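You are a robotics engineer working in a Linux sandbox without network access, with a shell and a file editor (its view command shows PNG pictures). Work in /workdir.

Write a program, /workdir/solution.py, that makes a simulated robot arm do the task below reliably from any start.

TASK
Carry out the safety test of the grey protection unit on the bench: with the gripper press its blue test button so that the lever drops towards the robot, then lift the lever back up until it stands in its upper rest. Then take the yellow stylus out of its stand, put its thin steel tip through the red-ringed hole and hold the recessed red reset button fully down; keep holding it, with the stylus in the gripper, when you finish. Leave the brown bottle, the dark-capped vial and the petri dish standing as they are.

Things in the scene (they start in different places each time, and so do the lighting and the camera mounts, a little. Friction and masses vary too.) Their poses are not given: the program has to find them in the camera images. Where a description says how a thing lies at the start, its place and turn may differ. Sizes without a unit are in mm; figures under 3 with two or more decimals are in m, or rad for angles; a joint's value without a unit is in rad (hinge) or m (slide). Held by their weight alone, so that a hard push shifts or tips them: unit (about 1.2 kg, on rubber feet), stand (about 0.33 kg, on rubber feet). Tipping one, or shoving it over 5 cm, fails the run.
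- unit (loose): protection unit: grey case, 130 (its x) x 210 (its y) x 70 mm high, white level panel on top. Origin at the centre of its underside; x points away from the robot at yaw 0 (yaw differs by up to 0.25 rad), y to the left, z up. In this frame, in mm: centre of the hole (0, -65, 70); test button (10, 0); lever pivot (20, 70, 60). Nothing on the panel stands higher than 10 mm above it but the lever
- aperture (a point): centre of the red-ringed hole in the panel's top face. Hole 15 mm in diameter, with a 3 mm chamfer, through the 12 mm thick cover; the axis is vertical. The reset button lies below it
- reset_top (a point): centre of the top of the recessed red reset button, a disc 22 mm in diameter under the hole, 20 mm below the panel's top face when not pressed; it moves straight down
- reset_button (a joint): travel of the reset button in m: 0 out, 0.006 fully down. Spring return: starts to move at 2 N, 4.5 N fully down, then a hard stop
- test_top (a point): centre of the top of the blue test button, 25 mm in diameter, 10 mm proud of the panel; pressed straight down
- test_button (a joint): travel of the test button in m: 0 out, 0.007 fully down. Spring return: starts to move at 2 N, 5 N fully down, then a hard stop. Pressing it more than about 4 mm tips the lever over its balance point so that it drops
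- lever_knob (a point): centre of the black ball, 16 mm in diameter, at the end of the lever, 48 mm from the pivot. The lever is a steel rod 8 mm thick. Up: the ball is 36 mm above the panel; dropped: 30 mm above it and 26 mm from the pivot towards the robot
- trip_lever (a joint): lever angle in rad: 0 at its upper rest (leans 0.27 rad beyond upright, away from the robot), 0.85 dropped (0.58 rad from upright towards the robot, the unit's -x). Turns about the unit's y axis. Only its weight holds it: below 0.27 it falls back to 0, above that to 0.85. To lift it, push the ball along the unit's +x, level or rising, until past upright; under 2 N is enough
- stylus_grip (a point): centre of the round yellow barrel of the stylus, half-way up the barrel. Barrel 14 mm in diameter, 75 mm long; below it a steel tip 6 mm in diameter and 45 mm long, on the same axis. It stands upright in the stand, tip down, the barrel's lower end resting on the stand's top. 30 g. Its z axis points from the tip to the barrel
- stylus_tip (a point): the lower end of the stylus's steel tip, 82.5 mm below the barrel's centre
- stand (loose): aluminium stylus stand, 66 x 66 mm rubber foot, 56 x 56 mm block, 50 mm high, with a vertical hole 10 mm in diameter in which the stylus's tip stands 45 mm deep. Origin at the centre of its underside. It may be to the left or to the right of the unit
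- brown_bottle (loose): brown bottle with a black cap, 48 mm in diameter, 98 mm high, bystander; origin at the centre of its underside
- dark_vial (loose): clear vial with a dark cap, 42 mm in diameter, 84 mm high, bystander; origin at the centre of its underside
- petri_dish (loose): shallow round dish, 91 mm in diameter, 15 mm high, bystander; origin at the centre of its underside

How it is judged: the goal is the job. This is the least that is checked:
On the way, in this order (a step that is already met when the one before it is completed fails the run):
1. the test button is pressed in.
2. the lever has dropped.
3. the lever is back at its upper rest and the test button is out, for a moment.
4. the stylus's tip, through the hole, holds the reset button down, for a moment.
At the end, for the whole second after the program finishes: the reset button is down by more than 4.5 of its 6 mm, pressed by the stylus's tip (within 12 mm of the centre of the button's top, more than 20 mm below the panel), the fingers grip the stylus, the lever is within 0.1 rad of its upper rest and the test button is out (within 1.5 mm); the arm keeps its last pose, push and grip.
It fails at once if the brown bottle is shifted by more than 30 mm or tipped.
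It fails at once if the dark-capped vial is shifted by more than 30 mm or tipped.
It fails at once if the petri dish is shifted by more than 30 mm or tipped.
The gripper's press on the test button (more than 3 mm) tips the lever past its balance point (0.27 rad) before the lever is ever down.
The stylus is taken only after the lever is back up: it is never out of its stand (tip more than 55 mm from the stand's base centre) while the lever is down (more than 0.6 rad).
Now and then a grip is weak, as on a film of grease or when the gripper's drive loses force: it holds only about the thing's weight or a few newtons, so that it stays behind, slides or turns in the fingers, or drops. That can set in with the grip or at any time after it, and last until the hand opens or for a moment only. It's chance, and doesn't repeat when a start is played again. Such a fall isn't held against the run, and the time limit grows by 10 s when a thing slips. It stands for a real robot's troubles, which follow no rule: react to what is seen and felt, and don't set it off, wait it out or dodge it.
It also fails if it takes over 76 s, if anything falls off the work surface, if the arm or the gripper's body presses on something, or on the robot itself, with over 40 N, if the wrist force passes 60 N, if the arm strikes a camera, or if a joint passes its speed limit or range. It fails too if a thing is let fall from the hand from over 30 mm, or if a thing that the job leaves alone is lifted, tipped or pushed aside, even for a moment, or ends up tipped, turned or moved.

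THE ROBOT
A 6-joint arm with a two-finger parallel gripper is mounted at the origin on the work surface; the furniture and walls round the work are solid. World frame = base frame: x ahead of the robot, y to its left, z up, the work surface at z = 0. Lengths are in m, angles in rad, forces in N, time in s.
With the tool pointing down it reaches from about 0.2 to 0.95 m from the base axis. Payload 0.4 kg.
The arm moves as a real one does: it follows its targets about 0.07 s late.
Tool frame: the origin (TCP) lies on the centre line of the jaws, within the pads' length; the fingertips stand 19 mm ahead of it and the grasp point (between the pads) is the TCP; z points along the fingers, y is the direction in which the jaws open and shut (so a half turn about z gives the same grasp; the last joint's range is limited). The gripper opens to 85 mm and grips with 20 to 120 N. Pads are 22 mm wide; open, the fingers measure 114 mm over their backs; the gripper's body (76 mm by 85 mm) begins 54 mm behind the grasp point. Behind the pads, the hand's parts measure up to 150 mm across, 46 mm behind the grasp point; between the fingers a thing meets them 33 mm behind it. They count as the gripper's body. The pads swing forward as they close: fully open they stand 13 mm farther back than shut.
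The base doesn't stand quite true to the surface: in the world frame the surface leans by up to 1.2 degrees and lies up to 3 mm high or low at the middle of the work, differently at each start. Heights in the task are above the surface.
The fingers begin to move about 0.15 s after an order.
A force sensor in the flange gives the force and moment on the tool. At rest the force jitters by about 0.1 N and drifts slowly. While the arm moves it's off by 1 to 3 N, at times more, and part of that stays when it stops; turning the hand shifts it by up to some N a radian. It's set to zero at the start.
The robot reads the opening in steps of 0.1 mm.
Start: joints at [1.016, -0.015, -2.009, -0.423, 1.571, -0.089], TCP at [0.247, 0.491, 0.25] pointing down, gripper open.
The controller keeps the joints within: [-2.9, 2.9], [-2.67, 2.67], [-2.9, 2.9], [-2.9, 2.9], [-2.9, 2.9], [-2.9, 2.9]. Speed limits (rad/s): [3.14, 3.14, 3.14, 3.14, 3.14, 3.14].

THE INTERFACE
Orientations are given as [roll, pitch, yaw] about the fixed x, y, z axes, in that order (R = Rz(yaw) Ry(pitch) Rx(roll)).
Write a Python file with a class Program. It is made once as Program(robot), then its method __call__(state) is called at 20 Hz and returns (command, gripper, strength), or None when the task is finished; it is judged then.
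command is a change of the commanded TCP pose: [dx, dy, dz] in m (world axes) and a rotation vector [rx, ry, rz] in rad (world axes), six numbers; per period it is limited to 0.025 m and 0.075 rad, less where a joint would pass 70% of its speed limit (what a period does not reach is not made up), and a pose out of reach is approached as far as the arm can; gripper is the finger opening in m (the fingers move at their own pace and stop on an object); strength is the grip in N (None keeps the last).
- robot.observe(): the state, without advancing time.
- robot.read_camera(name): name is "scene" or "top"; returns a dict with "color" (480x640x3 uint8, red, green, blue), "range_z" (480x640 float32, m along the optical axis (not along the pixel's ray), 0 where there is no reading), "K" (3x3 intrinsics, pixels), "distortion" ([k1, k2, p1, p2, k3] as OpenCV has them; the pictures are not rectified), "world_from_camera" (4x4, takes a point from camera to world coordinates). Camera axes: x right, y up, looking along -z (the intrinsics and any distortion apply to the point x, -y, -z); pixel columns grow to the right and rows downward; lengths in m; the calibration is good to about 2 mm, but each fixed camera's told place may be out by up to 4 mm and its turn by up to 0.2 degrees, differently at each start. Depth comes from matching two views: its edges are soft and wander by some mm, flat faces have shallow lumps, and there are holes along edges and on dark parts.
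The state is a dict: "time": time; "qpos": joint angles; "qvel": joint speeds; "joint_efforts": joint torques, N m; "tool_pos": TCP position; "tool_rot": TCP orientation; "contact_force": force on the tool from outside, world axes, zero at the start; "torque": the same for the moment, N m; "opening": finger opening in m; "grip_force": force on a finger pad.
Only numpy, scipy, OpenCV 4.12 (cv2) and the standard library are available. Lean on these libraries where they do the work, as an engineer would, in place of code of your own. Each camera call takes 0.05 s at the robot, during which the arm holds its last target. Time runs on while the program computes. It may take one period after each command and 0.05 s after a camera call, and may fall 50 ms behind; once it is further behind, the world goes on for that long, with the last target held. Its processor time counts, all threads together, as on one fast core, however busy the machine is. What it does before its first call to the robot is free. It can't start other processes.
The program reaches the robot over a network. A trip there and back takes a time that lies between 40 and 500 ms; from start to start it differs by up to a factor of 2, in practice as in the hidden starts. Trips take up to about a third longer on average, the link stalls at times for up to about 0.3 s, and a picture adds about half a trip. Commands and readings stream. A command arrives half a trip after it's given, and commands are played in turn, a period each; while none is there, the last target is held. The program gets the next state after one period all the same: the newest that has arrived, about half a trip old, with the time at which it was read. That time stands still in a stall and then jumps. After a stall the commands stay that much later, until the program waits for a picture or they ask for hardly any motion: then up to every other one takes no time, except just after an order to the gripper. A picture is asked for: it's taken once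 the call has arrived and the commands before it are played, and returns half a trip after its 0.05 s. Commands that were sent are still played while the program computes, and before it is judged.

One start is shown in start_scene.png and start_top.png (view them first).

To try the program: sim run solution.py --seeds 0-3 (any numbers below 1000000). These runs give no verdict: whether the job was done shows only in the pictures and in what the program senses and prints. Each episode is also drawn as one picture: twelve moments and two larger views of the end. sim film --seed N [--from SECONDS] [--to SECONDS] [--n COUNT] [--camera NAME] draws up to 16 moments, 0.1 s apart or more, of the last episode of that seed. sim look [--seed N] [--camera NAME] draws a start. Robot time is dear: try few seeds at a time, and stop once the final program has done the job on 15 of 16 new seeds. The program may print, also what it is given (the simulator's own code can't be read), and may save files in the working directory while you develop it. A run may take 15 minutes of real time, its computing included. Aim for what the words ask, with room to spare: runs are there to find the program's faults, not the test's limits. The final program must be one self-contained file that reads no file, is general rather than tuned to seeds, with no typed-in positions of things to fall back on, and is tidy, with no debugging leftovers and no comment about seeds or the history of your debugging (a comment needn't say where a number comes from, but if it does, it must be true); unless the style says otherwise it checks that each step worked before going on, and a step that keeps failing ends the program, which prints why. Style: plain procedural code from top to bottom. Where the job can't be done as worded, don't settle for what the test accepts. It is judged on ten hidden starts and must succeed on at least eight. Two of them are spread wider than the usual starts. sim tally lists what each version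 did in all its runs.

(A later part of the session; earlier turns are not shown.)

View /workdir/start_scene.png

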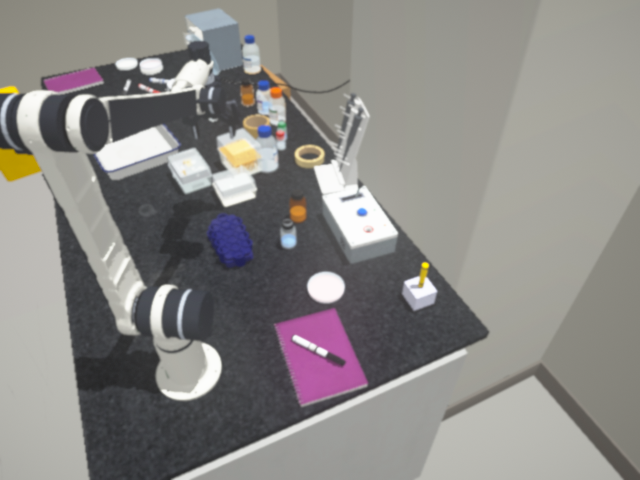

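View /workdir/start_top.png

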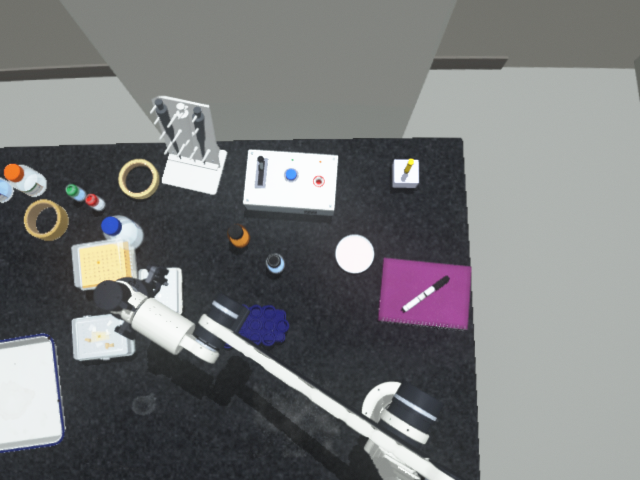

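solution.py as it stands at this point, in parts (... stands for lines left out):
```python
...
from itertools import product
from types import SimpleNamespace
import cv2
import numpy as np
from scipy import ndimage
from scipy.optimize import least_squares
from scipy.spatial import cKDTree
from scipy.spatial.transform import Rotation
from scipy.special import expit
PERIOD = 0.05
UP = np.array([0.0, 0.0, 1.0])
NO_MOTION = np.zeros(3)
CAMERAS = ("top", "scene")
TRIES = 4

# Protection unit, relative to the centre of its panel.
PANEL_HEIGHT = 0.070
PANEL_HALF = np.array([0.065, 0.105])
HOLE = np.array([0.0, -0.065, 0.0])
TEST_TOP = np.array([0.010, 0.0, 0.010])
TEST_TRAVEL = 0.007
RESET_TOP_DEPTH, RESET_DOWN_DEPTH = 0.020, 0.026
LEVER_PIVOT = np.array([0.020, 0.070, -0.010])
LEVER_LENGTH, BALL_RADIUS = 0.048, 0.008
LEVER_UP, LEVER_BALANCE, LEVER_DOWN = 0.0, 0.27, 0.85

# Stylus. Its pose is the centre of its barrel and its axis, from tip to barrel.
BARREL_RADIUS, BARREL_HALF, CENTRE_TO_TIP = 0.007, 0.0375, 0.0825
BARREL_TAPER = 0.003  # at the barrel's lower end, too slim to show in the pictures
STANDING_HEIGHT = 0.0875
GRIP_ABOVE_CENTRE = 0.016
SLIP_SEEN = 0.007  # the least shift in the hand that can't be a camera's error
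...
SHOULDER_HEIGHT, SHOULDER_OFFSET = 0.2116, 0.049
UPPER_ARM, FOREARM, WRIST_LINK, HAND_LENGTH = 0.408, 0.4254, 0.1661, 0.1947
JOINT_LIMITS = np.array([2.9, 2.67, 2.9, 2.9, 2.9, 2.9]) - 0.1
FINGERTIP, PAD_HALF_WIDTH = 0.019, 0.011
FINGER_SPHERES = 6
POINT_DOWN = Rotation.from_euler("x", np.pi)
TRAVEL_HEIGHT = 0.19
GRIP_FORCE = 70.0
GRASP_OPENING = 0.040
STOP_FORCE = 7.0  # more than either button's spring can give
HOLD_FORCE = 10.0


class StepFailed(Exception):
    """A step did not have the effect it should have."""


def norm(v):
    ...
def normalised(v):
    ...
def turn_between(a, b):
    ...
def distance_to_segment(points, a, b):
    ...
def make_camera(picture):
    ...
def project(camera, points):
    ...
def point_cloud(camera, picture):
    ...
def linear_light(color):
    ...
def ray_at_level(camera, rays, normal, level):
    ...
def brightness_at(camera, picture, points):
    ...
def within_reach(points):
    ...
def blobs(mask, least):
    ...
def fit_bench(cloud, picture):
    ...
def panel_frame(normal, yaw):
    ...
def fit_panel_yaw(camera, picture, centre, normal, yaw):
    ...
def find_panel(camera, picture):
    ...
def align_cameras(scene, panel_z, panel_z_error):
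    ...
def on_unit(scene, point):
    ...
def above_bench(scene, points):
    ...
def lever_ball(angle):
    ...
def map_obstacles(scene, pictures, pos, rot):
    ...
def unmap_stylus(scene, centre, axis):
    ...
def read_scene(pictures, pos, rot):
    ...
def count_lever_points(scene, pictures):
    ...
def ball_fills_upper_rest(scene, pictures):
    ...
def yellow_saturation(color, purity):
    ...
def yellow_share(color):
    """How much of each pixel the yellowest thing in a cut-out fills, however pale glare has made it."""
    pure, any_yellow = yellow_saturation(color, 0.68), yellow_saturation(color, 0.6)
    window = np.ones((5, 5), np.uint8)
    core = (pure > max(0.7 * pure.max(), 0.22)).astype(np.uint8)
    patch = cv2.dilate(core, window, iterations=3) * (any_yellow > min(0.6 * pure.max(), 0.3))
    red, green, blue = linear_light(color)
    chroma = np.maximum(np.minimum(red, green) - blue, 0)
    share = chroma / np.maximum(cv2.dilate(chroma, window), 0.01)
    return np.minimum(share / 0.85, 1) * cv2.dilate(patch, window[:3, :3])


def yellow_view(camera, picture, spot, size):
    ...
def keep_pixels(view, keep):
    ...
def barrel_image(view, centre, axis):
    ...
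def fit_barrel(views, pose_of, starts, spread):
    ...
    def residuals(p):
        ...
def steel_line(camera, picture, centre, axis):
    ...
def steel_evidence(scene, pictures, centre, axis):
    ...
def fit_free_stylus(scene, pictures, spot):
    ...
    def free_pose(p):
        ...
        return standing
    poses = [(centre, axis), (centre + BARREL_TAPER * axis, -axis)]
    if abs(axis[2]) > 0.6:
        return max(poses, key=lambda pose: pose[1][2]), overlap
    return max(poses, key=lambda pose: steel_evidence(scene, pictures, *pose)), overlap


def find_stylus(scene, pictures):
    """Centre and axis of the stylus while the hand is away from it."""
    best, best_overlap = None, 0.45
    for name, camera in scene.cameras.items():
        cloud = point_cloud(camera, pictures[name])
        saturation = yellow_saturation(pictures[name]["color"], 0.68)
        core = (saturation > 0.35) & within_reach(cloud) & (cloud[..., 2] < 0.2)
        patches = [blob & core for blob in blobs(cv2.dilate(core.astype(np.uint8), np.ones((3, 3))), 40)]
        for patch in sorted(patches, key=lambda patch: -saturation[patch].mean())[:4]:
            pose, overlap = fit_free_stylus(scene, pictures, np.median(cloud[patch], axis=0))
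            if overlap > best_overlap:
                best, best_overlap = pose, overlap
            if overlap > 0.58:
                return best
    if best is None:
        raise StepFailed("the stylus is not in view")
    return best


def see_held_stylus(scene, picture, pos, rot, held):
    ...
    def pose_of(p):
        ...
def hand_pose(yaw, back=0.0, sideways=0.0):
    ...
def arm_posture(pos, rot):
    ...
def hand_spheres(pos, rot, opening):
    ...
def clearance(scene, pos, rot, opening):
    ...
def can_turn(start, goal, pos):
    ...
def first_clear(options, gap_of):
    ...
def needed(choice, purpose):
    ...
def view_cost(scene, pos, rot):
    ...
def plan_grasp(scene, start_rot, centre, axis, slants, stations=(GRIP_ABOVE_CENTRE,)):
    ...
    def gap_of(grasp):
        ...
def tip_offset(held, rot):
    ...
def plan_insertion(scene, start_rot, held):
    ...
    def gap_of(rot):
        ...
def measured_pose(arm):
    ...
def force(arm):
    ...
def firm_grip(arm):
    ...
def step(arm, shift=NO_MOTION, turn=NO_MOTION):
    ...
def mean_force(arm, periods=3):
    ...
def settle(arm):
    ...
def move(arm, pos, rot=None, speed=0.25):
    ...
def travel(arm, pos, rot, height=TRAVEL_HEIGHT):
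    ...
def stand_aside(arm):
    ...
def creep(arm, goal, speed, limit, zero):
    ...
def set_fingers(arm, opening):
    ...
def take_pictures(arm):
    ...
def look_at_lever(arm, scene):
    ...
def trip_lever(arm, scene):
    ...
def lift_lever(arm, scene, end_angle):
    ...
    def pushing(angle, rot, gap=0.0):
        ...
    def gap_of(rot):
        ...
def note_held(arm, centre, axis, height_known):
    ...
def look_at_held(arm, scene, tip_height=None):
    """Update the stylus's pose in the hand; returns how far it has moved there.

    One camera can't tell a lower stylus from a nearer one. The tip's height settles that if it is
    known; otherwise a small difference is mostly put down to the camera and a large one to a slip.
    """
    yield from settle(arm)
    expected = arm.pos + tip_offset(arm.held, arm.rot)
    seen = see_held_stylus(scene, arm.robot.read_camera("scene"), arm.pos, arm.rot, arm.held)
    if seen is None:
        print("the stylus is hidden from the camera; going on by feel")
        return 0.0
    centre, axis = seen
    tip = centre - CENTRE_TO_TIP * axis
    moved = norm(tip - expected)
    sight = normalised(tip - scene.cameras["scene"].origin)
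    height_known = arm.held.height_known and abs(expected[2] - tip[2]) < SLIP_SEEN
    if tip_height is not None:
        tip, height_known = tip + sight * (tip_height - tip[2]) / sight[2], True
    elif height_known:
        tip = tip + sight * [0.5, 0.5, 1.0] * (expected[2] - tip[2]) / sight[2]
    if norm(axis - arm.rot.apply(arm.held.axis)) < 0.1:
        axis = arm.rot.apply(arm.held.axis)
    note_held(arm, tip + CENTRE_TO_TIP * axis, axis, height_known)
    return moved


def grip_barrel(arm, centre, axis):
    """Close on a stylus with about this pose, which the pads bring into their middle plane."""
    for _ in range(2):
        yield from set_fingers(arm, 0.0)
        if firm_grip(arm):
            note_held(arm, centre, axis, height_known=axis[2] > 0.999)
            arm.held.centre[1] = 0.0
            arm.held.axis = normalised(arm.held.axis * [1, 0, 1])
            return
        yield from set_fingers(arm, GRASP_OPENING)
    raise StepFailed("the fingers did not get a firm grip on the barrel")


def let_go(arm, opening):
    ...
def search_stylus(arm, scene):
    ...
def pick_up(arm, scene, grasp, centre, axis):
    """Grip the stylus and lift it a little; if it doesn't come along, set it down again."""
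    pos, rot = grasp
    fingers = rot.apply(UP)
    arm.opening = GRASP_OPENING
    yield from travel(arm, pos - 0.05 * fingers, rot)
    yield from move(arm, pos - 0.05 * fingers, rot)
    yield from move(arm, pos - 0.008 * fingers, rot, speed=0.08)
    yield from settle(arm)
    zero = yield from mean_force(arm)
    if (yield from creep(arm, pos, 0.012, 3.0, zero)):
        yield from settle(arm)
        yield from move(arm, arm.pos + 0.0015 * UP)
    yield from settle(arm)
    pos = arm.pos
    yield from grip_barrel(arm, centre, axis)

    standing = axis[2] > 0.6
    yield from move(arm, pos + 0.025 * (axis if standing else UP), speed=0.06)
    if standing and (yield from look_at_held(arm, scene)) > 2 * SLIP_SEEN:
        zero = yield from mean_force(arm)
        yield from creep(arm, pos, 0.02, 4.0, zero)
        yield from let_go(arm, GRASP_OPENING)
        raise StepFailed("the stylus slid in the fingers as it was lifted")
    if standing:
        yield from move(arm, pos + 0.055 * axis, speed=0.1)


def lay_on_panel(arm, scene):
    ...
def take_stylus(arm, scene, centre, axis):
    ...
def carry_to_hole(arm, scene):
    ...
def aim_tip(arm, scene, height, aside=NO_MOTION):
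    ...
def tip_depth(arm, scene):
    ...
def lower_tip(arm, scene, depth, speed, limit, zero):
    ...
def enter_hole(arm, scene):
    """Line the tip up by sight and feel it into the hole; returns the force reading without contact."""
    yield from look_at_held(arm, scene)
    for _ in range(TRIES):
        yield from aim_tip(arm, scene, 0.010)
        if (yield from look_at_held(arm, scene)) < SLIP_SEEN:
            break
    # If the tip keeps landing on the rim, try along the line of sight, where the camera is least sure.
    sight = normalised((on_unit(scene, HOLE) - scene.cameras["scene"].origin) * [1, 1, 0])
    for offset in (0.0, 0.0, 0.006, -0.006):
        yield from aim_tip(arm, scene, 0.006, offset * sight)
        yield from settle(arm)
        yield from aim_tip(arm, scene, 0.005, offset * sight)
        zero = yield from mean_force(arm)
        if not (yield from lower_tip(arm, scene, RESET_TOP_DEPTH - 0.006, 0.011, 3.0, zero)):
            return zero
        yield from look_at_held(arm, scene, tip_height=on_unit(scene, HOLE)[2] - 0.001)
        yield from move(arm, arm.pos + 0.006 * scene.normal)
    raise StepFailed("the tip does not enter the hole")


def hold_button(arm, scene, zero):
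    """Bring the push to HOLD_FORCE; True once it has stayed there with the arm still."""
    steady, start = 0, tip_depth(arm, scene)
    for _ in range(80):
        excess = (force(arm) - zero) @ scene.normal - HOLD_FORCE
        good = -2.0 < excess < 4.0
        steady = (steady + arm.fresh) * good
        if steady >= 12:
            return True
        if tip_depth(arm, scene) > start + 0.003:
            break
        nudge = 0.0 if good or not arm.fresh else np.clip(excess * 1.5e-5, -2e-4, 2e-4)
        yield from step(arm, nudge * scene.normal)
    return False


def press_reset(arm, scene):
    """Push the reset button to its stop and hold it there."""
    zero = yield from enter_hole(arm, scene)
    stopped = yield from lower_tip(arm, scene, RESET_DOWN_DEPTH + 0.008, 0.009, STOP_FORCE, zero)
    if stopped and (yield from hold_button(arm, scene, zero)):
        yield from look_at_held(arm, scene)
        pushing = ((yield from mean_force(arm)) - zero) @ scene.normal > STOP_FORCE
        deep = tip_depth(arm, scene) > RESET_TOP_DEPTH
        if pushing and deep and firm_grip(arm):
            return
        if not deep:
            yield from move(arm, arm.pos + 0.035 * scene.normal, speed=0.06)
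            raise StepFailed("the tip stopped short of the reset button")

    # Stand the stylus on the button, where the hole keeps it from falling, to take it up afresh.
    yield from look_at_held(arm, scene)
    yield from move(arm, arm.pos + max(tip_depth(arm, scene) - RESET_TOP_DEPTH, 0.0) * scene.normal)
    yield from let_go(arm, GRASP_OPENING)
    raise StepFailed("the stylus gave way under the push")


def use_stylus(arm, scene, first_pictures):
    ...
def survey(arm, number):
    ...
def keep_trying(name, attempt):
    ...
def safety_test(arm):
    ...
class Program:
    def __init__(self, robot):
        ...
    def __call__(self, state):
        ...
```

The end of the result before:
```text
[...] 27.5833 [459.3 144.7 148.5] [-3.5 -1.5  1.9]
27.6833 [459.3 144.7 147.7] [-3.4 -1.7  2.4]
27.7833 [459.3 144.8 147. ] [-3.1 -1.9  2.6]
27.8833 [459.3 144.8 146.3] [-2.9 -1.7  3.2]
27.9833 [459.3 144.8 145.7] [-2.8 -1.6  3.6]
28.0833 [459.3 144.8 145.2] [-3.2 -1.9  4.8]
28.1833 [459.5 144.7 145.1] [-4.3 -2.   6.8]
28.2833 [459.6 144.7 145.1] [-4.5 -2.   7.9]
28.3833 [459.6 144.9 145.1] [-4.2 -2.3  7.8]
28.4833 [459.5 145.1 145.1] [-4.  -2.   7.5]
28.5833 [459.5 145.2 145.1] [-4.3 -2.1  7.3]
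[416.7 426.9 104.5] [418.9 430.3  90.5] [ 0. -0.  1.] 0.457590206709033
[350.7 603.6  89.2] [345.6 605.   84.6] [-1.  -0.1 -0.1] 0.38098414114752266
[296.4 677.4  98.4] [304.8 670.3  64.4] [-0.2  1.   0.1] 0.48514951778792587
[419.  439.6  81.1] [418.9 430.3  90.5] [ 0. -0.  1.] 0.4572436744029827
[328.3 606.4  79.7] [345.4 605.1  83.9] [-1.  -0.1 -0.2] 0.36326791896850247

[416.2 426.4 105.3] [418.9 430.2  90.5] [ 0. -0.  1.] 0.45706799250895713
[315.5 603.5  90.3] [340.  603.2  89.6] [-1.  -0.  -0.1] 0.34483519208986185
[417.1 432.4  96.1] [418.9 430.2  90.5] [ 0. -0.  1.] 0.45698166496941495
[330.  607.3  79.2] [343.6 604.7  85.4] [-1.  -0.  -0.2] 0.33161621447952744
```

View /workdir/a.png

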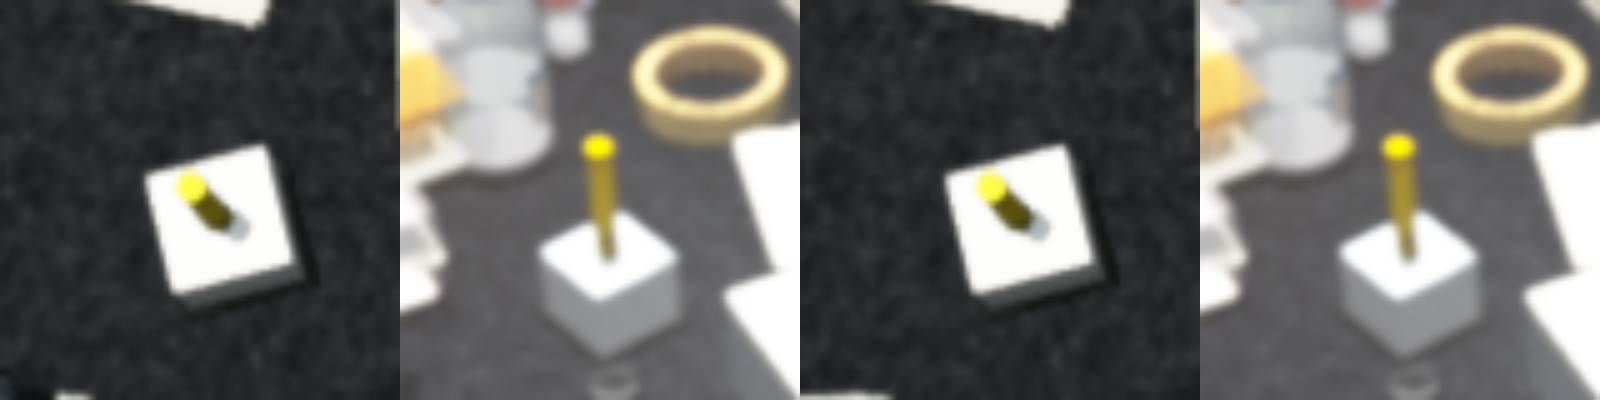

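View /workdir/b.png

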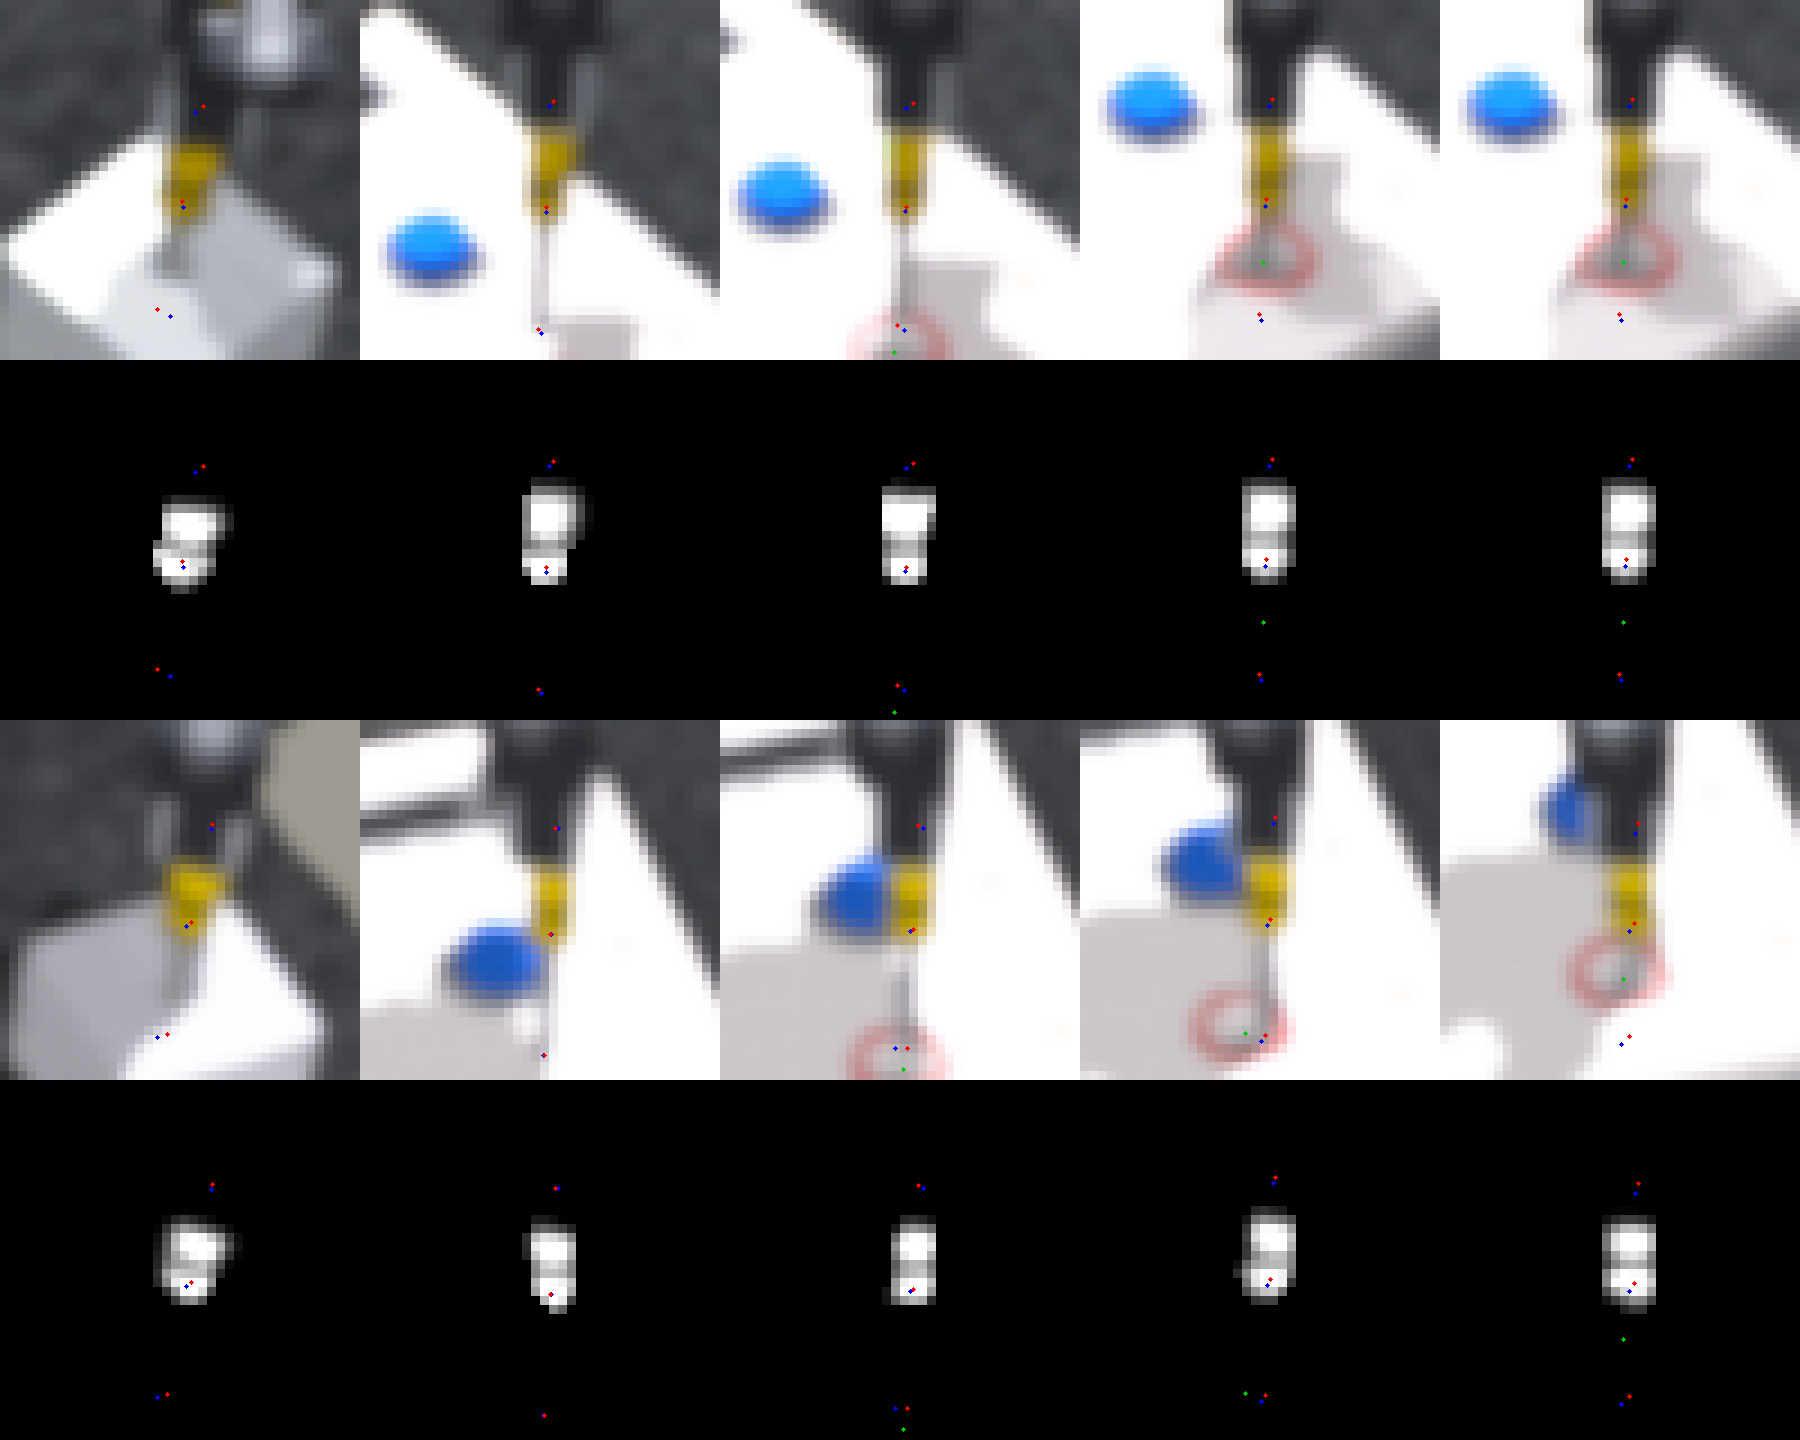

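```bash
cd /workdir; python3 - <<'E'
s=open('solution.py').read()
def R(a,b):
    global s
    assert s.count(a)==1,(a,s.count(a)); s=s.replace(a,b)
def B(a,b,new):
    global s
    i=s.index(a);j=s.index(b,i);s=s[:i]+new+s[j:]
R("max(0.7 * pure.max(), 0.22)","np.clip(0.7 * pure.max(), 0.22, 0.5)")
R('''            if overlap > best_overlap:
                best, best_overlap = pose, overlap
            if overlap > 0.58:
                return best
''','''            if overlap > (0.58 if is_standing(pose[1]) else 0.7):
                return pose
            if overlap > (0.45 if is_standing(pose[1]) else 0.58) and overlap > best_overlap:
                best, best_overlap = pose, overlap
''')
R("best, best_overlap = None, 0.45","best, best_overlap = None, 0.0")
R("def find_stylus(",'''def is_standing(axis):
    return axis[2] > 0.995


def find_stylus(''')
R("height_known=axis[2] > 0.999","height_known=is_standing(axis)")
R('''    if tip_height is not None:
        tip, height_known = tip + sight * (tip_height - tip[2]) / sight[2], True
    elif height_known:
        tip = tip + sight * [0.5, 0.5, 1.0] * (expected[2] - tip[2]) / sight[2]
''','''    if tip_height is not None:
        tip, height_known = tip + sight * (tip_height - tip[2]) / sight[2], True
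    elif height_known:
        tip = tip + sight * [0.5, 0.5, 1.0] * (expected[2] - tip[2]) / sight[2]
    if tip_height is None and moved < SLIP_SEEN:
        tip = (tip + expected) / 2
''')
R("    standing = axis[2] > 0.6\n    yield from move(arm, pos + 0.025 * (axis if standing else UP), speed=0.06)\n    if standing and","    in_hole = axis[2] > 0.6\n    yield from move(arm, pos + 0.025 * (axis if in_hole else UP), speed=0.06)\n    if in_hole and")
R("    if standing:\n        yield from move(arm, pos + 0.055","    if in_hole:\n        yield from move(arm, pos + 0.055")
R("lower_tip(arm, scene, RESET_TOP_DEPTH - 0.006, 0.011","lower_tip(arm, scene, COVER_THICKNESS, 0.011")
R("deep = tip_depth(arm, scene) > RESET_TOP_DEPTH","deep = tip_depth(arm, scene) > COVER_THICKNESS + 0.004")
R("RESET_TOP_DEPTH, RESET_DOWN_DEPTH = 0.020, 0.026","COVER_THICKNESS, RESET_TOP_DEPTH, RESET_DOWN_DEPTH = 0.012, 0.020, 0.026")
R("HOLD_FORCE = 10.0","HOLD_FORCE = 12.0")
R("excess * 1.5e-5","excess * 2e-5")
open('solution.py','w').write(s)
E
python3 - <<'E'
import pickle,glob,numpy as np,solution as S
np.set_printoptions(precision=1,suppress=True,linewidth=200)
ff=S.fit_free_stylus;O=[]
def f(sc,P,spot):
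    r=ff(sc,P,spot);O.append(round(r[1],2));return r
S.fit_free_stylus=f
for fn in sorted(glob.glob('ex/r*.pkl')):
  L=pickle.load(open(fn,'rb'));sc=L['scene']
  for P,r in L['pics'][:2]:
    O.clear();c,a=S.find_stylus(sc,P);print(fn[4:8],np.array(O).tolist(),(c-r[0])*1000,round(a@r[1],2),end=' || ')
  print()
E
```

```bash
cd /workdir; sed -n '/^# -* moving/,$p' solution.py; awk 'length>112' solution.py; python3 -m pyflakes solution.py
```

```text
1209 [0.73] [-0.4 -0.3  0. ] 1.0 || 

1214 [0.71] [-0.4 -0.3  0. ] 1.0 || 
1312 [0.73] [ 0.2 -0.   0. ] 1.0 || 1312 [0.76] [-0.5  0.2  0.6] 1.0 || 
1314 [0.69] [0.2 0.1 0. ] 1.0 || 
1316 [0.68] [ 0.2  0.3 -0. ] 1.0 || 
1317 [0.77] [ 0.2  0.1 -0. ] 1.0 || 
1345 [0.72] [ 0.1  0.1 -0. ] 1.0 || 
1353 [0.7] [ 0.1  0.2 -0. ] 1.0 || 
1557 [0.71] [-0.  0.  0.] 1.0 || 
1559 [0.68] [ 0.  0. -0.] 1.0 || 
1562 [0.73] [ 0. -0. -0.] 1.0 || 1562 [0.68] [-0. -0.  0.] 1.0 || 
1563 [0.74] [ 0.  0. -0.] 1.0 || 
1597 [0.73] [0. 0. 0.] 1.0 || 
1600 [0.71] [ 0.  0. -0.] 1.0 || 
1613 [0.73] [-0.  0. -0.] 1.0 || 
1621 [0.74] [-0.  0.  0.] 1.0 || 1621 [0.82] [-0. -0.  0.] 1.0 || 
1793 [0.73] [0. 0. 0.] 1.0 || 1793 [0.82] [0. 0. 0.] 1.0 || 
1794 [0.78] [0. 0. 0.] 1.0 || 1794 [0.85] [0. 0. 0.] 1.0 || 
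1795 [0.73] [0. 0. 0.] 1.0 || 
1796 [0.68] [0. 0. 0.] 1.0 || 1796 [0.83] [0. 0. 0.] 1.0 || 
1934 [0.73] [0. 0. 0.] 1.0 || 1934 [0.83] [0. 0. 0.] 1.0 || 
1935 [0.78] [0. 0. 0.] 1.0 || 1935 [0.85] [0. 0. 0.] 1.0 || 
1940 [0.68] [0. 0. 0.] 1.0 || 1940 [0.8] [0. 0. 0.] 1.0 || 
2055 [0.71] [0. 0. 0.] 1.0 || 
2057 [0.71] [0. 0. 0.] 1.0 || 
2059 [0.7] [0. 0. 0.] 1.0 || 
2060 [0.7] [0. 0. 0.] 1.0 || 
2093 [0.73] [0. 0. 0.] 1.0 || 
2096 [0.67] [ 113.1 -240.4   26.1] 0.06 || 2096 [0.67] [-1.  -0.3  0. ] 1.0 || 
2109 [0.78] [0. 0. 0.] 1.0 || 
2118 [0.75] [0. 0. 0.] 1.0 ||
```

```text
# ---------------------------------------------------------------- moving

def measured_pose(arm):
    return np.array(arm.state["tool_pos"]), Rotation.from_euler("xyz", arm.state["tool_rot"])


def force(arm):
    return np.array(arm.state["contact_force"])


def firm_grip(arm):
    """Whether the fingers press on something as thick as the barrel, less what the pads give."""
    return 0.006 < arm.state["opening"] < 0.017 and arm.state["grip_force"] > GRIP_FORCE / 4


def step(arm, shift=NO_MOTION, turn=NO_MOTION):
    """One control period. arm.pos and arm.rot follow the target; arm.fresh is false in a stall."""
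    arm.pos, arm.rot = arm.pos + shift, Rotation.from_rotvec(turn) * arm.rot
    before = arm.state["time"]
    yield np.r_[shift, turn]
    arm.fresh = arm.state["time"] > before
    if arm.held is not None and arm.state["opening"] < 0.005:
        arm.held = None
        raise StepFailed("the stylus slipped out of the fingers")


def mean_force(arm, periods=3):
    readings = []
    while len(readings) < periods:
        yield from step(arm)
        if arm.fresh:
            readings.append(force(arm))
    return np.mean(readings, axis=0)


def settle(arm):
    """Come to rest and take the measured pose as the start of the next move."""
    yield from step(arm)
    arm.robot.read_camera("scene")  # returns only when all commands have been played
    for _ in range(20):
        yield from step(arm)
        if arm.fresh and np.abs(arm.state["qvel"]).max() < 0.015:
            break
    arm.pos, arm.rot = measured_pose(arm)


def move(arm, pos, rot=None, speed=0.25):
    """Smooth straight move; backs off and fails if the hand runs into something."""
    shift = pos - arm.pos
    turn = NO_MOTION if rot is None else (rot * arm.rot.inv()).as_rotvec()
    duration = max(norm(shift) / speed, norm(turn) / 0.8, 2.2 * np.sqrt(norm(shift)), 0.2)
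    phase = np.linspace(0, 1, int(np.ceil(duration / PERIOD)) + 1)
    start, limit = force(arm), 20.0 + 8.0 * norm(turn)
    for share in np.diff(phase ** 2 * (3 - 2 * phase)):
        yield from step(arm, share * shift, share * turn)
        load = force(arm) - start
        if norm(load) > limit and load @ shift < 0 and norm(force(arm)) > norm(start):
            for _ in range(5):
                yield from step(arm, -0.004 * normalised(shift))
            raise StepFailed("the hand ran into something")


def travel(arm, pos, rot, height=TRAVEL_HEIGHT):
    """Go up to a height, over to the place above pos, and stop there, turning the way the joints allow."""
    if arm.pos[2] < height - 0.01:
        yield from move(arm, np.r_[arm.pos[:2], height])
    above = np.r_[pos[:2], max(height, pos[2])]
    if not (can_turn(arm.rot, rot, arm.pos) and can_turn(arm.rot, rot, above)):
        halfway = (arm.pos + above) / 2
        yield from move(arm, halfway, hand_pose(np.arctan2(halfway[1], halfway[0])))
    yield from move(arm, above, rot)
    yield from settle(arm)


def stand_aside(arm):
    """Clear the cameras' view: the start pose, swung a little farther from the work."""
    swing = Rotation.from_euler("z", 0.2)
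    pos, rot = arm.home
    yield from travel(arm, swing.apply(pos), swing * rot, height=pos[2])


def creep(arm, goal, speed, limit, zero):
    """Feel towards goal until the force against the motion passes limit; True if it did.

    The target waits for the arm and for fresh readings, which bounds the force at a hard stop.
    """
    direction = normalised(goal - arm.pos)
    periods_at_goal = 0
    for _ in range(int(5 * norm(goal - arm.pos) / speed / PERIOD) + 40):
        load = (zero - force(arm)) @ direction / limit
        if load > 1:
            return True
        left = (goal - arm.pos) @ direction
        lead = (arm.pos - arm.state["tool_pos"]) @ direction
        periods_at_goal += left < 1e-6 and arm.fresh
        if periods_at_goal > 2:
            return False
        go = arm.fresh and lead < 0.0015 + 0.2 * speed
        pace = speed * np.clip(1.3 - 1.4 * load, 0.3, 1.0)
        yield from step(arm, min(pace * PERIOD, left) * direction * go)
    raise StepFailed("the arm does not follow")


def set_fingers(arm, opening):
    """Order an opening and wait until the fingers get there or stop on something."""
    arm.opening = opening
    start, recent = arm.state["time"], []
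    while arm.state["time"] < start + 2.5:
        yield from step(arm)
        if arm.fresh:
            recent = recent[-3:] + [arm.state["opening"]]
            stopped = arm.state["time"] > start + 0.7 and np.ptp(recent) < 0.0003
            if stopped or abs(recent[-1] - opening) < 0.001:
                return


def take_pictures(arm):
    return {name: arm.robot.read_camera(name) for name in CAMERAS}


# ---------------------------------------------------------------- test button and lever

def look_at_lever(arm, scene):
    """Draw the hand aside and return LEVER_UP, LEVER_DOWN or, if it is in neither place, None."""
    yield from move(arm, np.r_[arm.pos[:2], scene.panel[2] + 0.085])
    yield from travel(arm, on_unit(scene, [-0.07, -0.07, 0.11]), hand_pose(scene.yaw, 0.2), height=0.0)
    looks = [take_pictures(arm) for _ in range(2)]
    up, down = sum(count_lever_points(scene, pictures) for pictures in looks)
    if down > max(10, 3 * up):
        return LEVER_DOWN
    if up > max(10, 3 * down) and ball_fills_upper_rest(scene, looks[-1]):
        return LEVER_UP
    return None


def trip_lever(arm, scene):
    """Press the test button to its stop with shut fingers; the touch also gives the panel's height."""
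    touch = on_unit(scene, TEST_TOP) + FINGERTIP * UP
    options = [hand_pose(scene.yaw + a) for a in (0.0, 0.4, -0.4, 0.8, -0.8)]
    rot = needed(first_clear(options, lambda rot: clearance(scene, touch, rot, 0.0)), "press the button")
    arm.opening = 0.0
    yield from travel(arm, touch, rot, height=touch[2] + 0.07)
    yield from move(arm, touch + 0.010 * UP, rot)
    yield from settle(arm)
    zero = yield from mean_force(arm)
    if not (yield from creep(arm, touch - (TEST_TRAVEL + 0.008) * UP, 0.009, STOP_FORCE, zero)):
        raise StepFailed("the test button's stop was not felt")
    yield from settle(arm)
    rise = arm.pos[2] - (touch[2] - TEST_TRAVEL)
    if (yield from look_at_lever(arm, scene)) != LEVER_DOWN:
        raise StepFailed("the lever is not seen to have dropped")
    align_cameras(scene, scene.panel[2] + rise, 0.0005)


def lift_lever(arm, scene, end_angle):
    """Push the ball with the side of the fingers past upright to end_angle, or until its rest is felt."""
    def pushing(angle, rot, gap=0.0):
        reach = [BALL_RADIUS + PAD_HALF_WIDTH + gap, 0.0, FINGERTIP - 0.007]
        return on_unit(scene, lever_ball(angle)) - rot.apply(reach)

    def gap_of(rot):
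        end = pushing(end_angle, rot)
        return min(clearance(scene, p, rot, 0.006) for p in (end, end + 0.05 * UP))

    options = [hand_pose(scene.yaw, *lean) for lean in product((0.2, 0.35, 0.5), (0.0, 0.2, 0.4))]
    rot = needed(first_clear(options, gap_of), "lift the lever")
    start = pushing(LEVER_DOWN, rot, gap=0.012)
    arm.opening = 0.006
    yield from travel(arm, start, rot, height=start[2] + 0.05)
    yield from move(arm, start, rot)
    yield from settle(arm)
    zero = yield from mean_force(arm)
    if not (yield from creep(arm, pushing(LEVER_BALANCE, rot), 0.035, 5.0, zero)):
        zero = yield from mean_force(arm)
        yield from creep(arm, pushing(end_angle, rot), 0.008, 2.5, zero)
    yield from move(arm, arm.pos - scene.frame.apply([0.015, 0.0, 0.0]))
    if (yield from look_at_lever(arm, scene)) != LEVER_UP:
        raise StepFailed("the lever is not seen in its upper rest")


# ---------------------------------------------------------------- stylus and reset button

def note_held(arm, centre, axis, height_known):
    """Keep the stylus's pose in the tool frame. Its height there is known if it came from the stand."""
    to_tool = arm.rot.inv()
    arm.held = SimpleNamespace(centre=to_tool.apply(centre - arm.pos), axis=to_tool.apply(axis),
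                               height_known=height_known)


def look_at_held(arm, scene, tip_height=None):
    """Update the stylus's pose in the hand; returns how far it has moved there.

    One camera can't tell a lower stylus from a nearer one. The tip's height settles that if it is
    known; otherwise a small difference is mostly put down to the camera and a large one to a slip.
    """
    yield from settle(arm)
    expected = arm.pos + tip_offset(arm.held, arm.rot)
    seen = see_held_stylus(scene, arm.robot.read_camera("scene"), arm.pos, arm.rot, arm.held)
    if seen is None:
        print("the stylus is hidden from the camera; going on by feel")
        return 0.0
    centre, axis = seen
    tip = centre - CENTRE_TO_TIP * axis
    moved = norm(tip - expected)
    sight = normalised(tip - scene.cameras["scene"].origin)
    height_known = arm.held.height_known and abs(expected[2] - tip[2]) < SLIP_SEEN
    if tip_height is not None:
        tip, height_known = tip + sight * (tip_height - tip[2]) / sight[2], True
    elif height_known:
        tip = tip + sight * [0.5, 0.5, 1.0] * (expected[2] - tip[2]) / sight[2]
    if tip_height is None and moved < SLIP_SEEN:
        tip = (tip + expected) / 2
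    if norm(axis - arm.rot.apply(arm.held.axis)) < 0.1:
        axis = arm.rot.apply(arm.held.axis)
    note_held(arm, tip + CENTRE_TO_TIP * axis, axis, height_known)
    return moved


def grip_barrel(arm, centre, axis):
    """Close on a stylus with about this pose, which the pads bring into their middle plane."""
    for _ in range(2):
        yield from set_fingers(arm, 0.0)
        if firm_grip(arm):
            note_held(arm, centre, axis, height_known=is_standing(axis))
            arm.held.centre[1] = 0.0
            arm.held.axis = normalised(arm.held.axis * [1, 0, 1])
            return
        yield from set_fingers(arm, GRASP_OPENING)
    raise StepFailed("the fingers did not get a firm grip on the barrel")


def let_go(arm, opening):
    arm.held = None
    yield from set_fingers(arm, opening)


def search_stylus(arm, scene):
    """Take the open hand out of the cameras' way and find the stylus afresh, once it is at rest."""
    yield from let_go(arm, GRASP_OPENING)
    yield from move(arm, arm.pos - 0.04 * arm.rot.apply(UP))
    yield from stand_aside(arm)
    centre, axis = find_stylus(scene, take_pictures(arm))
    for _ in range(15):
        earlier, pictures = centre, take_pictures(arm)
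        centre, axis = find_stylus(scene, pictures)
        if norm((centre - earlier)[:2]) < 0.0012:
            map_obstacles(scene, pictures, arm.pos, arm.rot)
            return centre, axis
    raise StepFailed("the stylus does not come to rest")


def pick_up(arm, scene, grasp, centre, axis):
    """Grip the stylus and lift it a little; if it doesn't come along, set it down again."""
    pos, rot = grasp
    fingers = rot.apply(UP)
    arm.opening = GRASP_OPENING
    yield from travel(arm, pos - 0.05 * fingers, rot)
    yield from move(arm, pos - 0.05 * fingers, rot)
    yield from move(arm, pos - 0.008 * fingers, rot, speed=0.08)
    yield from settle(arm)
    zero = yield from mean_force(arm)
    if (yield from creep(arm, pos, 0.012, 3.0, zero)):
        yield from settle(arm)
        yield from move(arm, arm.pos + 0.0015 * UP)
    yield from settle(arm)
    pos = arm.pos
    yield from grip_barrel(arm, centre, axis)

    in_hole = axis[2] > 0.6
    yield from move(arm, pos + 0.025 * (axis if in_hole else UP), speed=0.06)
    if in_hole and (yield from look_at_held(arm, scene)) > 2 * SLIP_SEEN:
        zero = yield from mean_force(arm)
        yield from creep(arm, pos, 0.02, 4.0, zero)
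        yield from let_go(arm, GRASP_OPENING)
        raise StepFailed("the stylus slid in the fingers as it was lifted")
    if in_hole:
        yield from move(arm, pos + 0.055 * axis, speed=0.1)


def lay_on_panel(arm, scene):
    """Lay the held stylus on the bare part of the panel and return its pose there."""
    centre, axis = on_unit(scene, [-0.038, -0.045, BARREL_RADIUS]), scene.frame.apply([0.0, -1.0, 0.0])
    flat = normalised(arm.rot.apply(arm.held.axis) * [1, 1, 0])
    swing = Rotation.from_euler("z", np.arctan2(np.cross(flat, axis)[2], flat @ axis)) * arm.rot
    rot = turn_between(swing.apply(arm.held.axis), axis) * swing
    pos = centre - rot.apply(arm.held.centre)
    yield from travel(arm, pos, rot, height=0.17)
    yield from move(arm, pos + 0.008 * UP, rot)
    yield from settle(arm)
    zero = yield from mean_force(arm)
    if not (yield from creep(arm, pos - 0.008 * UP, 0.008, 3.0, zero)):
        raise StepFailed("the panel was not felt under the stylus")
    yield from settle(arm)
    yield from move(arm, arm.pos + 0.0015 * UP)
    yield from let_go(arm, 0.025)
    return centre, axis


def take_stylus(arm, scene, centre, axis):
    """Grip the stylus so that the hand can point it down. A fallen one may first need more room."""
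    unmap_stylus(scene, centre, axis)
    slants = (0.0, 0.25, 0.5, 0.8, 0.95)
    grasp = plan_grasp(scene, arm.rot, centre, axis, slants)
    if grasp is None:
        grasp = plan_grasp(scene, arm.rot, centre, axis, (1.3, 1.57, 1.85), (0.0, -0.02, 0.02))
        yield from pick_up(arm, scene, needed(grasp, "take the stylus"), centre, axis)
        centre, axis = yield from lay_on_panel(arm, scene)
        grasp = plan_grasp(scene, arm.rot, centre, axis, slants)
    yield from pick_up(arm, scene, needed(grasp, "take the stylus"), centre, axis)


def carry_to_hole(arm, scene):
    """Bring the stylus upright over the hole, no higher than the things on the way demand."""
    rot = plan_insertion(scene, arm.rot, arm.held)
    goal = on_unit(scene, HOLE) - tip_offset(arm.held, rot)
    points = scene.points[above_bench(scene, scene.points) < 0.15]
    swing = max(norm(tip_offset(arm.held, r)[:2]) for r in (arm.rot, rot))
    flat = np.array([1.0, 1.0, 0.0])
    on_way = distance_to_segment(points * flat, arm.pos * flat, goal * flat + 1e-6) < 0.03 + swing
    top = np.max(points[on_way, 2], initial=scene.panel[2])
    yield from travel(arm, goal, rot, height=top + 0.025 + norm(tip_offset(arm.held, rot)))


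def aim_tip(arm, scene, height, aside=NO_MOTION):
    """Hold the stylus square to the panel with its tip at a height over the hole, or beside it."""
    rot = turn_between(arm.rot.apply(arm.held.axis), scene.normal) * arm.rot
    pos = on_unit(scene, HOLE + height * UP) + aside - tip_offset(arm.held, rot)
    yield from move(arm, pos, rot, speed=0.1)


def tip_depth(arm, scene):
    pos, rot = measured_pose(arm)
    return (scene.panel - pos - tip_offset(arm.held, rot)) @ scene.normal


def lower_tip(arm, scene, depth, speed, limit, zero):
    """Feel straight down until the tip is at a depth below the panel; True on contact."""
    goal = arm.pos - (depth - tip_depth(arm, scene)) * scene.normal
    return (yield from creep(arm, goal, speed, limit, zero))


def enter_hole(arm, scene):
    """Line the tip up by sight and feel it into the hole; returns the force reading without contact."""
    yield from look_at_held(arm, scene)
    for _ in range(TRIES):
        yield from aim_tip(arm, scene, 0.010)
        if (yield from look_at_held(arm, scene)) < SLIP_SEEN:
            break
    # If the tip keeps landing on the rim, try along the line of sight, where the camera is least sure.
    sight = normalised((on_unit(scene, HOLE) - scene.cameras["scene"].origin) * [1, 1, 0])
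    for offset in (0.0, 0.0, 0.006, -0.006):
        yield from aim_tip(arm, scene, 0.006, offset * sight)
        yield from settle(arm)
        yield from aim_tip(arm, scene, 0.005, offset * sight)
        zero = yield from mean_force(arm)
        if not (yield from lower_tip(arm, scene, COVER_THICKNESS, 0.011, 3.0, zero)):
            return zero
        yield from look_at_held(arm, scene, tip_height=on_unit(scene, HOLE)[2] - 0.001)
        yield from move(arm, arm.pos + 0.006 * scene.normal)
    raise StepFailed("the tip does not enter the hole")


def hold_button(arm, scene, zero):
    """Bring the push to HOLD_FORCE; True once it has stayed there with the arm still."""
    steady, start = 0, tip_depth(arm, scene)
    for _ in range(80):
        excess = (force(arm) - zero) @ scene.normal - HOLD_FORCE
        good = -2.0 < excess < 4.0
        steady = (steady + arm.fresh) * good
        if steady >= 12:
            return True
        if tip_depth(arm, scene) > start + 0.003:
            break
        nudge = 0.0 if good or not arm.fresh else np.clip(excess * 2e-5, -2e-4, 2e-4)
        yield from step(arm, nudge * scene.normal)
    return False


def press_reset(arm, scene):
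    """Push the reset button to its stop and hold it there."""
    zero = yield from enter_hole(arm, scene)
    stopped = yield from lower_tip(arm, scene, RESET_DOWN_DEPTH + 0.008, 0.009, STOP_FORCE, zero)
    if stopped and (yield from hold_button(arm, scene, zero)):
        yield from look_at_held(arm, scene)
        pushing = ((yield from mean_force(arm)) - zero) @ scene.normal > STOP_FORCE
        deep = tip_depth(arm, scene) > COVER_THICKNESS + 0.004
        if pushing and deep and firm_grip(arm):
            return
        if not deep:
            yield from move(arm, arm.pos + 0.035 * scene.normal, speed=0.06)
            raise StepFailed("the tip stopped short of the reset button")

    # Stand the stylus on the button, where the hole keeps it from falling, to take it up afresh.
    yield from look_at_held(arm, scene)
    yield from move(arm, arm.pos + max(tip_depth(arm, scene) - RESET_TOP_DEPTH, 0.0) * scene.normal)
    yield from let_go(arm, GRASP_OPENING)
    raise StepFailed("the stylus gave way under the push")


def use_stylus(arm, scene, first_pictures):
    """Take the stylus unless it is already in the hand, and hold the reset button down with it."""
    if arm.held is None:
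        if first_pictures:
            pose = find_stylus(scene, first_pictures)
        else:
            pose = yield from search_stylus(arm, scene)
        yield from take_stylus(arm, scene, *pose)
    yield from carry_to_hole(arm, scene)
    yield from press_reset(arm, scene)


# ---------------------------------------------------------------- the job

def survey(arm, number):
    """Find the unit; make do with one camera only if moving the arm has not helped."""
    if number == 1:
        yield from stand_aside(arm)
    pictures = take_pictures(arm)
    scene = read_scene(pictures, arm.pos, arm.rot)
    if number < 2 and len(scene.sightings) < len(CAMERAS):
        raise StepFailed("only one camera sees the unit")
    return scene, pictures


def keep_trying(name, attempt):
    """Run attempt(0), attempt(1), ... until one works."""
    for number in range(TRIES):
        try:
            return (yield from attempt(number))
        except StepFailed as failure:
            print(f"{name}, try {number + 1}: {failure}")
    raise StepFailed(f"{name} failed {TRIES} times")


def safety_test(arm):
    try:
        scene, pictures = yield from keep_trying("finding the unit", lambda n: survey(arm, n))
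        yield from keep_trying("tripping the lever", lambda n: trip_lever(arm, scene))
        yield from keep_trying("lifting the lever", lambda n: lift_lever(arm, scene, 0.05 - 0.07 * n))
        yield from keep_trying("pressing reset", lambda n: use_stylus(arm, scene, None if n else pictures))
        up, down = count_lever_points(scene, take_pictures(arm))
        if down > max(10, 3 * up):
            raise StepFailed("the lever has dropped again")
        print("done: the stylus holds the reset button down")
    except StepFailed as failure:
        print(f"stopped: {failure}")


class Program:
    def __init__(self, robot):
        arm = SimpleNamespace(robot=robot, state=robot.observe(), fresh=True, held=None, opening=0.0)
        arm.pos, arm.rot = arm.home = measured_pose(arm)
        self.arm, self.job = arm, safety_test(arm)

    def __call__(self, state):
        self.arm.state = state
        command = next(self.job, None)
        return None if command is None else (command, self.arm.opening, GRIP_FORCE)
```

```bash
cd /workdir; python3 - <<'E'
s=open('solution.py').read()
def R(a,b):
    global s
    assert s.count(a)==1,(a,s.count(a)); s=s.replace(a,b)
R('''        pushing = ((yield from mean_force(arm)) - zero) @ scene.normal > STOP_FORCE
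''','''        push = ((yield from mean_force(arm)) - zero) @ scene.normal
''')
R('''        if pushing and deep and firm_grip(arm):
            return
''','''        if push > STOP_FORCE and deep and firm_grip(arm):
            return push
''')
R("Push the reset button to its stop and hold it there.","Push the reset button to its stop and hold it there; returns the push.")
R("    yield from press_reset(arm, scene)\n","    return (yield from press_reset(arm, scene))\n")
R('''        yield from keep_trying("pressing reset", lambda n: use_stylus(arm, scene, None if n else pictures))''','''        push = yield from keep_trying("pressing reset",
                                      lambda n: use_stylus(arm, scene, None if n else pictures))''')
R('''print("done: the stylus holds the reset button down")''','''print(f"done: the stylus holds the reset button down with {push:.1f} N, "
              f"its tip {1000 * tip_depth(arm, scene):.0f} mm below the panel")''')
R('''        yield from look_at_held(arm, scene, tip_height''','''        print("the tip touched the rim of the hole")
        yield from look_at_held(arm, scene, tip_height''')
R('''        yield from set_fingers(arm, GRASP_OPENING)
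    raise''','''        print("the grip is weak or empty")
        yield from set_fingers(arm, GRASP_OPENING)
    raise''')
R("otherwise a small difference is mostly put down to the camera and a large one to a slip.","a small difference is averaged with the last pose and a large one is taken as a slip.")
R("# Robot.\n","# Robot. The link lengths were fitted to its joint and TCP readings.\n")
open('solution.py','w').write(s)
E
sim run solution.py --seeds 200-207 | grep -v printed
```

```text
seed 200: ran (35.1 s, 0.51 s of it while the program computed)
  peaks (forces smoothed over 0.04 s; joint_speed as a share of its limit): {'wrist_N': 10.69, 'joint_speed': 0.32}
    the grip is weak or empty
    done: the stylus holds the reset button down with 10.5 N, its tip 27 mm below the panel
seed 201: ran (33.73 s, 0.49 s of it while the program computed)
  peaks (forces smoothed over 0.04 s; joint_speed as a share of its limit): {'wrist_N': 12.67, 'joint_speed': 0.38}
    done: the stylus holds the reset button down with 10.4 N, its tip 27 mm below the panel
seed 202: ran (34.79 s, 0.5 s of it while the program computed)
  peaks (forces smoothed over 0.04 s; joint_speed as a share of its limit): {'wrist_N': 10.93, 'joint_speed': 0.32}
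    done: the stylus holds the reset button down with 10.6 N, its tip 28 mm below the panel
seed 203: ran (33.15 s, 0.5 s of it while the program computed)
  peaks (forces smoothed over 0.04 s; joint_speed as a share of its limit): {'wrist_N': 10.03, 'joint_speed': 0.29}
    done: the stylus holds the reset button down with 10.4 N, its tip 27 mm below the panel
seed 204: ran (34.06 s, 0.44 s of it while the program computed)
  peaks (forces smoothed over 0.04 s; joint_speed as a share of its limit): {'wrist_N': 10.92, 'joint_speed': 0.26}
    done: the stylus holds the reset button down with 10.4 N, its tip 27 mm below the panel
seed 205: ran (33.19 s, 0.5 s of it while the program computed)
  peaks (forces smoothed over 0.04 s; joint_speed as a share of its limit): {'wrist_N': 10.28, 'joint_speed': 0.26}
    done: the stylus holds the reset button down with 10.2 N, its tip 27 mm below the panel
seed 206: ran (33.71 s, 0.47 s of it while the program computed)
  peaks (forces smoothed over 0.04 s; joint_speed as a share of its limit): {'wrist_N': 10.64, 'joint_speed': 0.4}
    done: the stylus holds the reset button down with 10.4 N, its tip 28 mm below the panel
seed 207: ran (34.39 s, 0.47 s of it while the program computed)
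  peaks (forces smoothed over 0.04 s; joint_speed as a share of its limit): {'wrist_N': 10.62, 'joint_speed': 0.41}
    done: the stylus holds the reset button down with 10.2 N, its tip 28 mm below the panel
seed 200 drawn, picture: /workdir/pics/film_54_200.png
seed 201 drawn, picture: /workdir/pics/film_54_201.png
seed 202 drawn, picture: /workdir/pics/film_54_202.png
seed 203 drawn, picture: /workdir/pics/film_54_203.png
seed 204 drawn, picture: /workdir/pics/film_54_204.png
seed 205 drawn, picture: /workdir/pics/film_54_205.png
seed 206 drawn, picture: /workdir/pics/film_54_206.png
seed 207 drawn, picture: /workdir/pics/film_54_207.png
8 run
```

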